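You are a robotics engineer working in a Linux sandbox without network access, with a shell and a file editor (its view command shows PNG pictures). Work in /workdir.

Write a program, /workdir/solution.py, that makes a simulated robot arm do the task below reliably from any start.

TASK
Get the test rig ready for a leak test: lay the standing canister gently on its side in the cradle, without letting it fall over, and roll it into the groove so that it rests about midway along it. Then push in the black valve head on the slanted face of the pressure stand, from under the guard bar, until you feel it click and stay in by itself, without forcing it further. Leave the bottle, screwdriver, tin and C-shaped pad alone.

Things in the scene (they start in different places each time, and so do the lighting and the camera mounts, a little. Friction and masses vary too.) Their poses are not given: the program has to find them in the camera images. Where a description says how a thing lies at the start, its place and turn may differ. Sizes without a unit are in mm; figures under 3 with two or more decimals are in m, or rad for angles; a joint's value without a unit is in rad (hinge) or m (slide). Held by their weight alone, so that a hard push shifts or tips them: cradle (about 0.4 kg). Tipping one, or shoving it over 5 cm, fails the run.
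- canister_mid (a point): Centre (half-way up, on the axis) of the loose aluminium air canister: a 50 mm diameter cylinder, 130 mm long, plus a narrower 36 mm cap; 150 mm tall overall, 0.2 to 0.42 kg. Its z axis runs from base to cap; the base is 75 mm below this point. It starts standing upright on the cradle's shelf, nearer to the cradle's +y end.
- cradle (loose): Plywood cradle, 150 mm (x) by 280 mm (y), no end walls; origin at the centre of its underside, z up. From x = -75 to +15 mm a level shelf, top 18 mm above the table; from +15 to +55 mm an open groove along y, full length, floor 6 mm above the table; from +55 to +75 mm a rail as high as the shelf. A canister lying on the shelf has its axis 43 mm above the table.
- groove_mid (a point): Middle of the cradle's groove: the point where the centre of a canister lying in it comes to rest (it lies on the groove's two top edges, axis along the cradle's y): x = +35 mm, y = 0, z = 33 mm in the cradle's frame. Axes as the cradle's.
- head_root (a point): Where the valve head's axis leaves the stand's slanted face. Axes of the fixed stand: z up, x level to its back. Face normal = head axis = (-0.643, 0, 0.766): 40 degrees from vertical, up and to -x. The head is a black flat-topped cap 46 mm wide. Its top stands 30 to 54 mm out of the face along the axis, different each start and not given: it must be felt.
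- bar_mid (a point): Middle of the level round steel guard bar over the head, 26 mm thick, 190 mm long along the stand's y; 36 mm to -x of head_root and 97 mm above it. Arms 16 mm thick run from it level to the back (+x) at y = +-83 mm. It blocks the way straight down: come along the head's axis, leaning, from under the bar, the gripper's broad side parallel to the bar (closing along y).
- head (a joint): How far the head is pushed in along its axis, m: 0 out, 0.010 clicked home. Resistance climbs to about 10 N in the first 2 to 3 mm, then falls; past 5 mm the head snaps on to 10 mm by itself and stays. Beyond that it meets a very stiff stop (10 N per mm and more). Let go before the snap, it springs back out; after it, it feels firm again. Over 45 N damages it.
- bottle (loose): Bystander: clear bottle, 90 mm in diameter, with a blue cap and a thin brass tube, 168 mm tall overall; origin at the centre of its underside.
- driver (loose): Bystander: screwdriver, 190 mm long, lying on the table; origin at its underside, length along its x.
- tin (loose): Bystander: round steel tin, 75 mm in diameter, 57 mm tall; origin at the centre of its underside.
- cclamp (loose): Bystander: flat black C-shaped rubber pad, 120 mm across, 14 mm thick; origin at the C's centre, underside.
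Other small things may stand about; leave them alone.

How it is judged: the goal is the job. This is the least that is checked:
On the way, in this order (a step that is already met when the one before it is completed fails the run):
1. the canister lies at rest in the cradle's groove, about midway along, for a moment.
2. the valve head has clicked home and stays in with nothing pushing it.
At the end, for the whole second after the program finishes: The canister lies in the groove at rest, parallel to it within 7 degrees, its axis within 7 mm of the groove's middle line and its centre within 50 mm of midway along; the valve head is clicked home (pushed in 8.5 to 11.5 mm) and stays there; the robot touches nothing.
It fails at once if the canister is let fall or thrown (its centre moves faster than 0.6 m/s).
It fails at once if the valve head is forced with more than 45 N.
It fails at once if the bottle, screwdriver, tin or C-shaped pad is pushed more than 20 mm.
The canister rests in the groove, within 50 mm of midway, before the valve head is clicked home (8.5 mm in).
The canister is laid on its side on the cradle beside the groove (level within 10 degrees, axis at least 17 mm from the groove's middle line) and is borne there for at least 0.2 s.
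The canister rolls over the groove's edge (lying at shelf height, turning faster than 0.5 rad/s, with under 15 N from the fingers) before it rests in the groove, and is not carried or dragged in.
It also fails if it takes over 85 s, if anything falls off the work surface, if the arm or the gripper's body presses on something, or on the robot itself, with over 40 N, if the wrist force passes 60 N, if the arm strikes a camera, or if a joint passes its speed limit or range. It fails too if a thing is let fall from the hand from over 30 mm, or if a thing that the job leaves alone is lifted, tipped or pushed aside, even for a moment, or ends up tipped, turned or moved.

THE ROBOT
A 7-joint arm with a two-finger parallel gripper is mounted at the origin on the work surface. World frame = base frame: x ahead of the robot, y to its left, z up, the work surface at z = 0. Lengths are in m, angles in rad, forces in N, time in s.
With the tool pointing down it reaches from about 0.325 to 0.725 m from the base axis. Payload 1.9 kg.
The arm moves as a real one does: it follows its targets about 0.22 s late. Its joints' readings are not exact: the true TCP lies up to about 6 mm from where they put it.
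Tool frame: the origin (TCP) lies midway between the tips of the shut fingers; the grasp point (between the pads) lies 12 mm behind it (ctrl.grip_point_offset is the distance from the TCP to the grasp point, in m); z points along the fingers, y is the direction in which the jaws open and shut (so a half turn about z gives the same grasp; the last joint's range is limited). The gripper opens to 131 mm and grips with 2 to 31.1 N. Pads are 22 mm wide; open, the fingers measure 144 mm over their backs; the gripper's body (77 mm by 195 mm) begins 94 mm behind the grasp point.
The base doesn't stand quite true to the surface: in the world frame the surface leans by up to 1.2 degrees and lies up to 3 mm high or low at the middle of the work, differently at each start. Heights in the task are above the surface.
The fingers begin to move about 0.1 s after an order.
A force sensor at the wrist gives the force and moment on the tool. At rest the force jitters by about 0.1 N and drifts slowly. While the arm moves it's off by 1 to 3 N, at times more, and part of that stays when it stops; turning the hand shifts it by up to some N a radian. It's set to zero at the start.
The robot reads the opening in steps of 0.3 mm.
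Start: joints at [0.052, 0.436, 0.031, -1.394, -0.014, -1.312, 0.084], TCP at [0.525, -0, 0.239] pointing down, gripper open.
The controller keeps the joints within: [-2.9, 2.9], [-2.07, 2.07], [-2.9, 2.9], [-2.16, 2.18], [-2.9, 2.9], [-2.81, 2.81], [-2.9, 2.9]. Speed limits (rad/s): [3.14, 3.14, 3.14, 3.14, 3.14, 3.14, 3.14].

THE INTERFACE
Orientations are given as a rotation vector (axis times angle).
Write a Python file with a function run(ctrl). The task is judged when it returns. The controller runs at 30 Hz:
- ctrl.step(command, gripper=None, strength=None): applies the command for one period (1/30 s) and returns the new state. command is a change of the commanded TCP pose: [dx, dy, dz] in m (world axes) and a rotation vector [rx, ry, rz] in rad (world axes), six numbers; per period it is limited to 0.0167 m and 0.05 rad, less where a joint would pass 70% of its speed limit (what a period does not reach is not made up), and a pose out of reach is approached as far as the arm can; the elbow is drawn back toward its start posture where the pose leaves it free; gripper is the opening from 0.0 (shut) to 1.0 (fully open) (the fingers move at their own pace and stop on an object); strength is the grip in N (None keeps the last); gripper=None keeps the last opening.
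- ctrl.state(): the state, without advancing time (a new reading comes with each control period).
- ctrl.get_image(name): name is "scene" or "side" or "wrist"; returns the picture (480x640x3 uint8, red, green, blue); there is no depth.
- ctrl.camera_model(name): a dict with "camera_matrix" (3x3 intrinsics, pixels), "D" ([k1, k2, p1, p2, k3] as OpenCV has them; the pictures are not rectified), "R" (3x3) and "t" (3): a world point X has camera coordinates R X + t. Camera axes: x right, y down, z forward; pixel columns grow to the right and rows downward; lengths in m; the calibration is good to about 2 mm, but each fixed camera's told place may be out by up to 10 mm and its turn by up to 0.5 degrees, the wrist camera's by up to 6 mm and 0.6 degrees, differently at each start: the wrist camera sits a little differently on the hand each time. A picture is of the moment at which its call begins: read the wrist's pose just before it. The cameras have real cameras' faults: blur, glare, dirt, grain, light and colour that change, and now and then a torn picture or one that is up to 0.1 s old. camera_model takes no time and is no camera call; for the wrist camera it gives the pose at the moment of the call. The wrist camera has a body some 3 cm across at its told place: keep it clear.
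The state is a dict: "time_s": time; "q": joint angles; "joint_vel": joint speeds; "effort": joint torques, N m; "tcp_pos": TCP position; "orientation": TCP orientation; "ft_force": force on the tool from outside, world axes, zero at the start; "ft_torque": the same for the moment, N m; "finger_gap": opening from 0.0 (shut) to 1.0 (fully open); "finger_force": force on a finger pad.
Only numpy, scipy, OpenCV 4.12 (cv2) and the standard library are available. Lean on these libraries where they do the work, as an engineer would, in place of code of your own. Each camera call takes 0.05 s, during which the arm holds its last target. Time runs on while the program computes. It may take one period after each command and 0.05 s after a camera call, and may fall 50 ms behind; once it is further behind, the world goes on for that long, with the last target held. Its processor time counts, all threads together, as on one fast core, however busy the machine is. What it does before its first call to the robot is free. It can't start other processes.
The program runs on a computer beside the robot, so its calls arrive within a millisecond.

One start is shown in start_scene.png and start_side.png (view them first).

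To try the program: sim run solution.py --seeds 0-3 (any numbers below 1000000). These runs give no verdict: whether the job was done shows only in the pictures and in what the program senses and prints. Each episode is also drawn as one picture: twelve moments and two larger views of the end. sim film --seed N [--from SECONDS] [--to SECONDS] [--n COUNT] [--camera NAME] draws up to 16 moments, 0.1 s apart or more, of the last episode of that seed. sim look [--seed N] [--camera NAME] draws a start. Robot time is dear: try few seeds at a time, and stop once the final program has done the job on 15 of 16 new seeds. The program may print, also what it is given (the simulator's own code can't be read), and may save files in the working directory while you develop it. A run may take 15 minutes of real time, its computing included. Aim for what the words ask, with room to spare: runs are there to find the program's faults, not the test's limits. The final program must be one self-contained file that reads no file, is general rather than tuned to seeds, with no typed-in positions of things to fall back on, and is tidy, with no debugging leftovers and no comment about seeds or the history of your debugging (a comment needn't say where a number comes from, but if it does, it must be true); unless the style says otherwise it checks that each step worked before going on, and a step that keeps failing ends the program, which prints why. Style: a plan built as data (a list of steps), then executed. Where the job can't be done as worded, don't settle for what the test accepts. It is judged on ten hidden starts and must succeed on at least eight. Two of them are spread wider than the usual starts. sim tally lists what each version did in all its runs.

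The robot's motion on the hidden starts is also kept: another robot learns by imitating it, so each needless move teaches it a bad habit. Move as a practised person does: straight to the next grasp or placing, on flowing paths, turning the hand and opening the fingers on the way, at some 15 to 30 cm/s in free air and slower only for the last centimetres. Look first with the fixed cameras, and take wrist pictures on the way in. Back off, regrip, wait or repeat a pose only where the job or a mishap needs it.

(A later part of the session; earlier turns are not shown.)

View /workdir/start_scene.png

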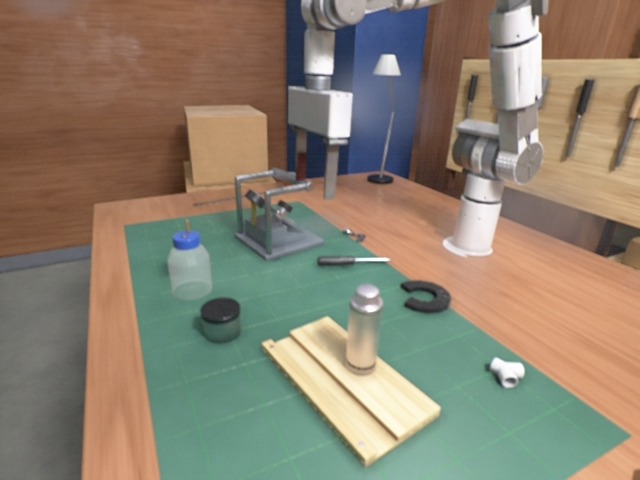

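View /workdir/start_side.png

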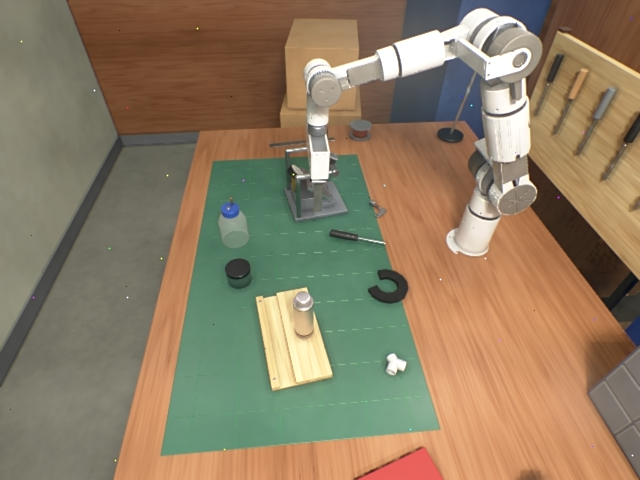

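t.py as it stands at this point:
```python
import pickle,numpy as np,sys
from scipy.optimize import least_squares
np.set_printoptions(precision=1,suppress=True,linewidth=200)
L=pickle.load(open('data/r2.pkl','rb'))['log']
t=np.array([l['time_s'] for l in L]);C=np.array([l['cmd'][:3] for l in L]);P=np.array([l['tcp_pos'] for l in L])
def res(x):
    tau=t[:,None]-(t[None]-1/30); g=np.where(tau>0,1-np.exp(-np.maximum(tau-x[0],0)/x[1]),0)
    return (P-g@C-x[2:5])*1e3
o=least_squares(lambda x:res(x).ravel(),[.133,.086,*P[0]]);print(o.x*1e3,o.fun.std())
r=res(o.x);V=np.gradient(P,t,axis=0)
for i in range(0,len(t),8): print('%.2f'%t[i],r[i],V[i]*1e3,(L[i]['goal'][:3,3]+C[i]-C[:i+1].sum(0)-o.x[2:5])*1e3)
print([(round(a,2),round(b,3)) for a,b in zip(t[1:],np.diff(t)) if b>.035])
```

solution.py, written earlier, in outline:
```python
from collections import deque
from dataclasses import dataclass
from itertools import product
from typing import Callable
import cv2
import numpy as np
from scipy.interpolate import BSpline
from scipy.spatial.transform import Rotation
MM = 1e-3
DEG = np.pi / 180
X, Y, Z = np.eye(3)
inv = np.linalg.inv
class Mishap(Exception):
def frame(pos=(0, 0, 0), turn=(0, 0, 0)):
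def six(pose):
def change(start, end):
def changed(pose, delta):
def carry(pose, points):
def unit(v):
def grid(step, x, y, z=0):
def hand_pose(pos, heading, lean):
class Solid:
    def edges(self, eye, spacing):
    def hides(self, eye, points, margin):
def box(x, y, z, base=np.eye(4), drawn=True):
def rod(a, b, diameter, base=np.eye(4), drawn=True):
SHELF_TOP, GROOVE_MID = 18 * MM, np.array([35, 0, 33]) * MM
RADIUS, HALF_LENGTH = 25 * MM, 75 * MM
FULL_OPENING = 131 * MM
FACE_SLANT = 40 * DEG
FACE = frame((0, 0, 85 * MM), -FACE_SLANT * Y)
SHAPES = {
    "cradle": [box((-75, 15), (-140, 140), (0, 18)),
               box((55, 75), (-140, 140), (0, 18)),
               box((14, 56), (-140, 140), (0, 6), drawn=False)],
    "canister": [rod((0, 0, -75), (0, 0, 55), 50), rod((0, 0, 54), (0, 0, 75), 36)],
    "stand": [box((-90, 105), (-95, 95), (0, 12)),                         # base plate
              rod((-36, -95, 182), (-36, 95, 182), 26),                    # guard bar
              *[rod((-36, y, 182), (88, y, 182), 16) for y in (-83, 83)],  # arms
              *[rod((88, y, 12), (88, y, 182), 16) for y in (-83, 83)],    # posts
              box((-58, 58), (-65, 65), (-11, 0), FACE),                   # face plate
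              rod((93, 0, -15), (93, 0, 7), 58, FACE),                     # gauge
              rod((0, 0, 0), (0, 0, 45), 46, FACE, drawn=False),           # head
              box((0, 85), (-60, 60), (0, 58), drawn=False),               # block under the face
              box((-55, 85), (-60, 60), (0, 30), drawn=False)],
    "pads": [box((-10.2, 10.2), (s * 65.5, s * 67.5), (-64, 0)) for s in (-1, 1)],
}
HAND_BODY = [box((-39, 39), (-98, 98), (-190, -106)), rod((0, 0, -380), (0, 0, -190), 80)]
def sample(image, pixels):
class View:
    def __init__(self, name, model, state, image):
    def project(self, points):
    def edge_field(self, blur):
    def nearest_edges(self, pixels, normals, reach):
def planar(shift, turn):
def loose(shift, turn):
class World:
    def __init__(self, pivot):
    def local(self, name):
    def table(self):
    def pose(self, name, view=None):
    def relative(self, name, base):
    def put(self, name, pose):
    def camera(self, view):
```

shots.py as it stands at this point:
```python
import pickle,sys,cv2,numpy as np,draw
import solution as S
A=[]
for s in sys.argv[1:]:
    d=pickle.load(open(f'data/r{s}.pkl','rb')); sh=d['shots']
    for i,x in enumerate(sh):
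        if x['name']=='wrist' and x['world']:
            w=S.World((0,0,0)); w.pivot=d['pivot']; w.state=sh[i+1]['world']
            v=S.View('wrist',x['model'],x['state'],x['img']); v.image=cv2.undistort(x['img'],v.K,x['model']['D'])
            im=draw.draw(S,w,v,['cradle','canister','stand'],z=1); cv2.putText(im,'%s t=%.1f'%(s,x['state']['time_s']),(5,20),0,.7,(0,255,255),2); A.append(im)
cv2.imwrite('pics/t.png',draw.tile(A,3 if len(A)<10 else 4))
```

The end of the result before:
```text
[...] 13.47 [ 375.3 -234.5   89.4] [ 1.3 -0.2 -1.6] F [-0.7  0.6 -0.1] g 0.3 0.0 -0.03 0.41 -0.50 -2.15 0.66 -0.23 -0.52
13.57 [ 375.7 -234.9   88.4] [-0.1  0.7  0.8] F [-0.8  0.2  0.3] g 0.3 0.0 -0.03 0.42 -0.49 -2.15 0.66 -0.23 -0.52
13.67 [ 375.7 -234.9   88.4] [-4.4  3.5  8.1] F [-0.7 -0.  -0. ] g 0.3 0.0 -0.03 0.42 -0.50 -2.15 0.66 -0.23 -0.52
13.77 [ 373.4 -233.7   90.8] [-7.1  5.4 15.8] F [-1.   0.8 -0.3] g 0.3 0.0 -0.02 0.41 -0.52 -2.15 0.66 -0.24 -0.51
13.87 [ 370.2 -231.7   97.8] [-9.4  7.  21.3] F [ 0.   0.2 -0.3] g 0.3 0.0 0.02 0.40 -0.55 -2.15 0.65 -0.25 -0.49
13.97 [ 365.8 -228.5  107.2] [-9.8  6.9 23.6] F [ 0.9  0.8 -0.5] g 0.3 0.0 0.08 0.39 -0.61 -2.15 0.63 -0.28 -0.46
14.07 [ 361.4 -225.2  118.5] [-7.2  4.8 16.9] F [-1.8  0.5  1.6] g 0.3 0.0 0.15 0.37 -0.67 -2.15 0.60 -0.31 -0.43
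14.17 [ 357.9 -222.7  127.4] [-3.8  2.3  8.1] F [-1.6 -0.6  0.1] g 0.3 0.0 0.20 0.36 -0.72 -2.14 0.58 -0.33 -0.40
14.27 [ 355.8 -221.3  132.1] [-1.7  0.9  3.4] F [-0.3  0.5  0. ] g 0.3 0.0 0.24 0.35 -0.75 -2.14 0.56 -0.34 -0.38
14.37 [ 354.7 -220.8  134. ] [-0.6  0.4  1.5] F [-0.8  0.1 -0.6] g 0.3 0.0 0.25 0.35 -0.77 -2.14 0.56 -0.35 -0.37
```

```bash
cd /workdir; python3 shots.py 11 6
```

View /workdir/pics/t.png

View /workdir/pics/film_20_11.png

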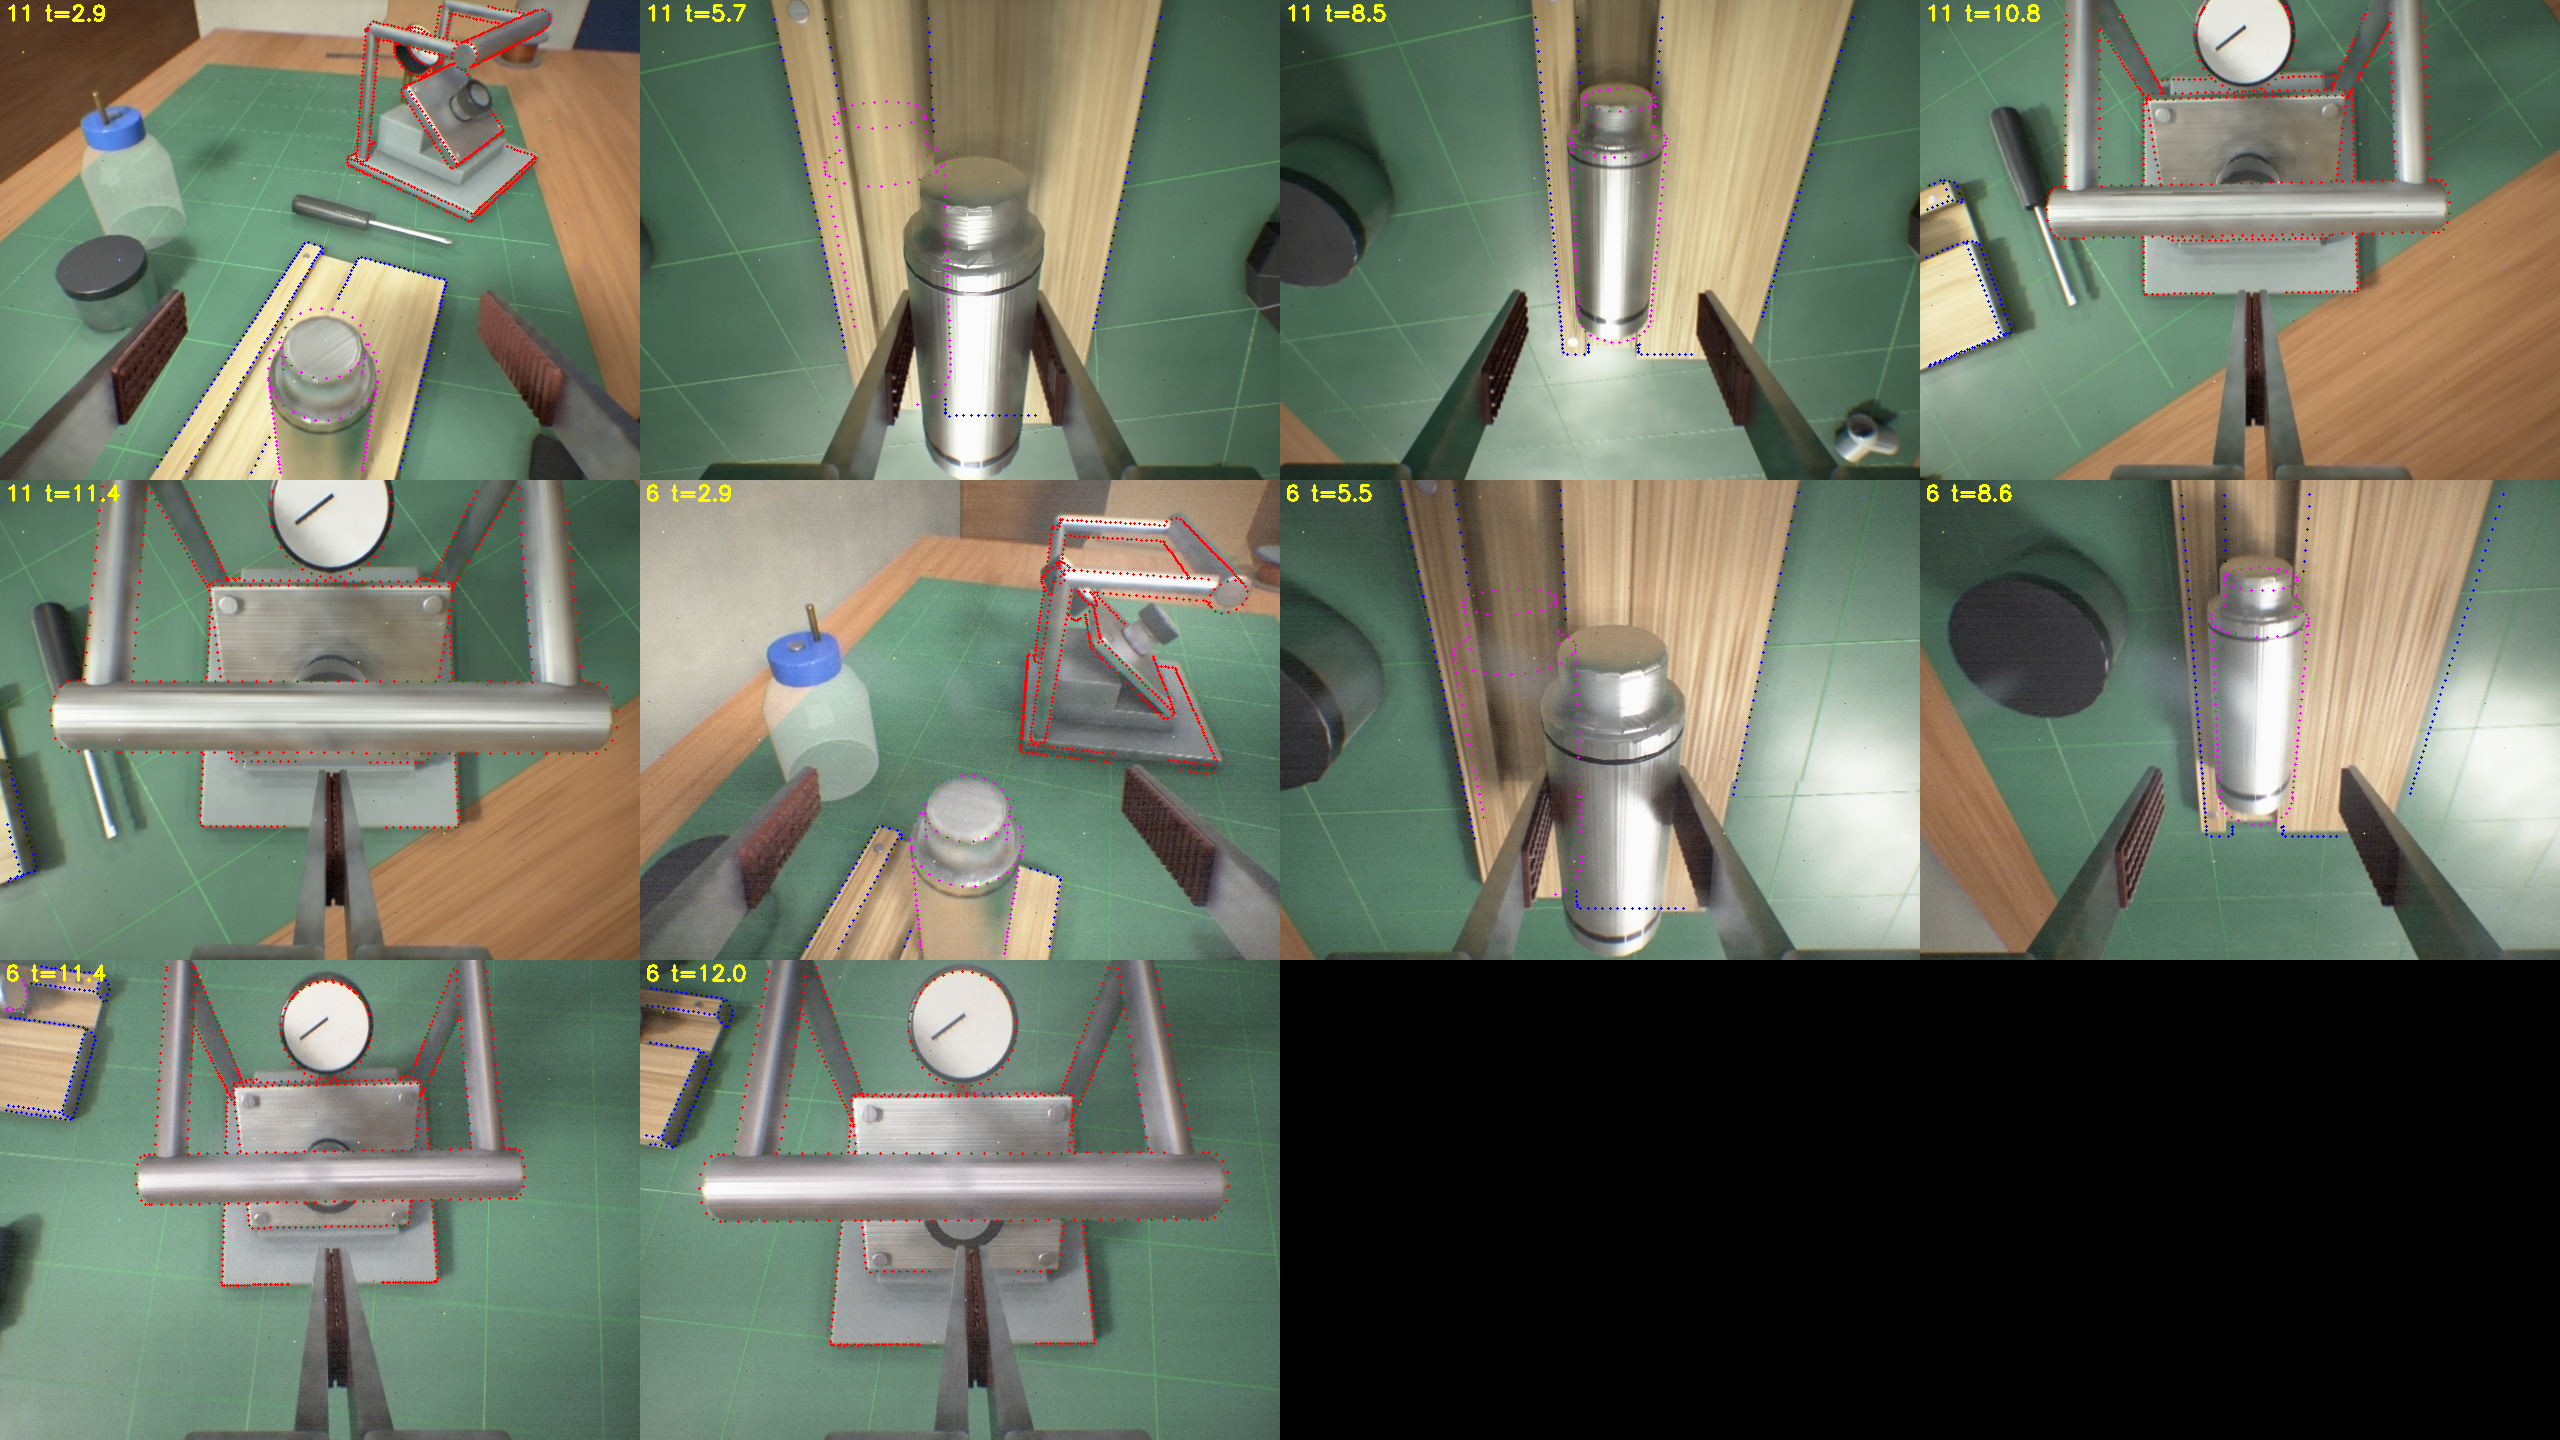

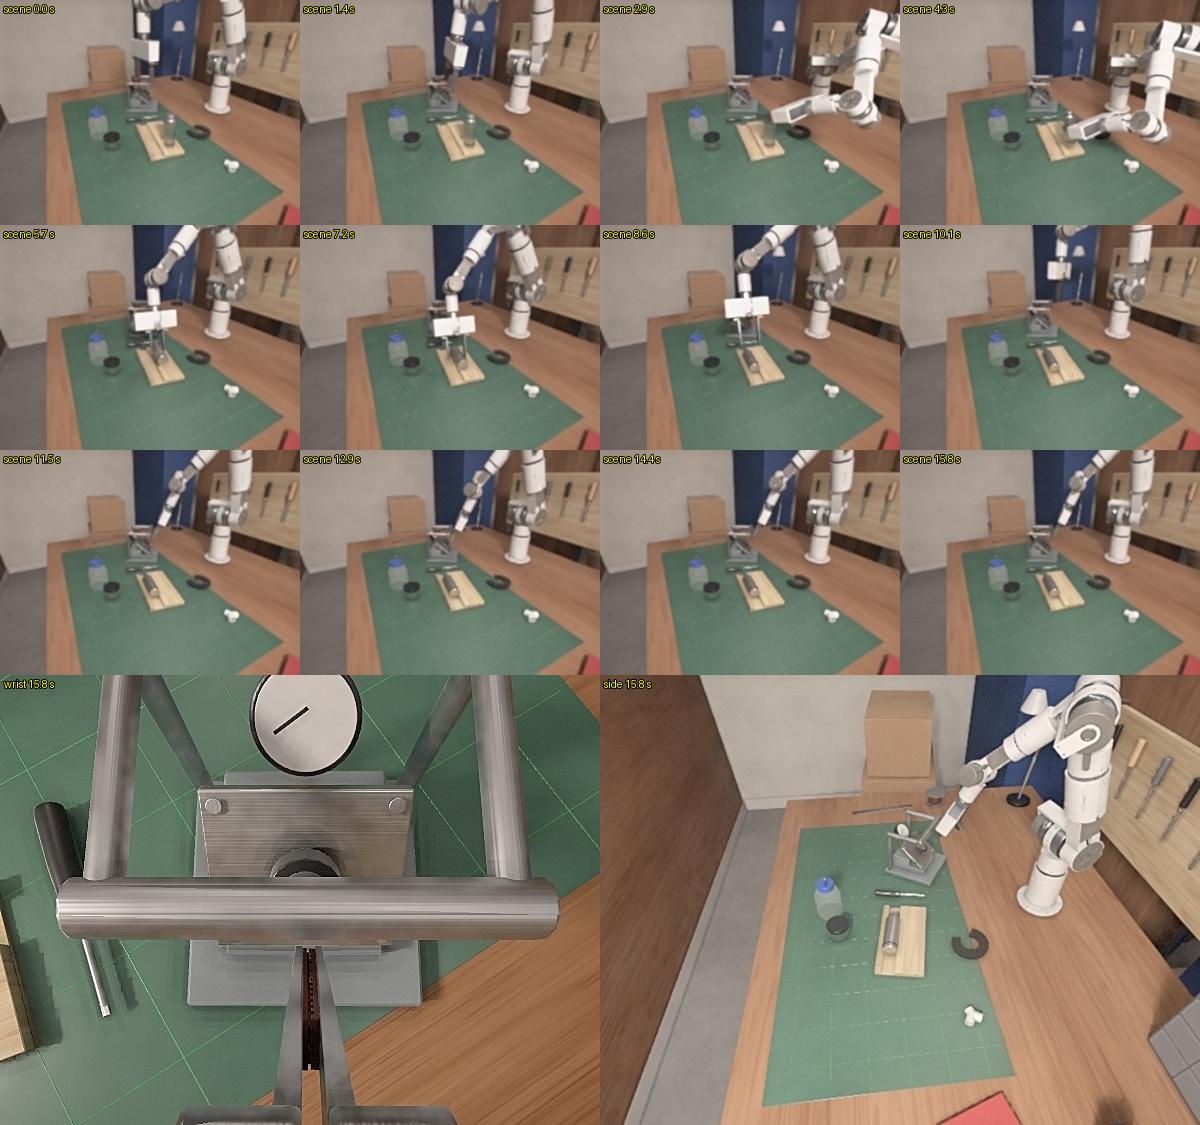

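```bash
cd /workdir; cat > t.py <<'E'
import pickle,cv2,numpy as np,draw
import solution as S
from solution import *
S.SHAPES['canister']=[rod((0, 0, -75), (0, 0, 53), 50), rod((0, 0, 52), (0, 0, 74), 36),rod((0,0,43),(0,0,45),50.2),rod((0,0,-69),(0,0,-66),50.2)]
A=[]
for s in (11,6):
    d=pickle.load(open(f'data/r{s}.pkl','rb')); sh=d['shots']
    for i in (3,4,5):
        x=sh[i]; w=World((0,0,0)); w.pivot=d['pivot']; w.state=dict(sh[i+1]['world'])
        v=View('wrist',x['model'],x['state'],x['img']); v.image=cv2.undistort(x['img'],v.K,x['model']['D'])
        if i==4: w.put('canister',v.hand@HELD)
        if i==5:
            w.align(['cradle'],v,grid(3,12,12,12)); w.fit(['cradle'],[v],{'table':loose(3*MM,.2*DEG)}); w.state['canister'][:3]=carry(w.local('cradle'),GROOVE_MID+(0,.004,0))
        A.append(draw.draw(S,w,v,['canister'],(230,60,430,480),z=3)[:, :])
cv2.imwrite('pics/t.png',cv2.resize(draw.tile(A,6),None,fx=.66,fy=.66,interpolation=cv2.INTER_AREA))
E
python3 t.py
```

View /workdir/pics/t.png

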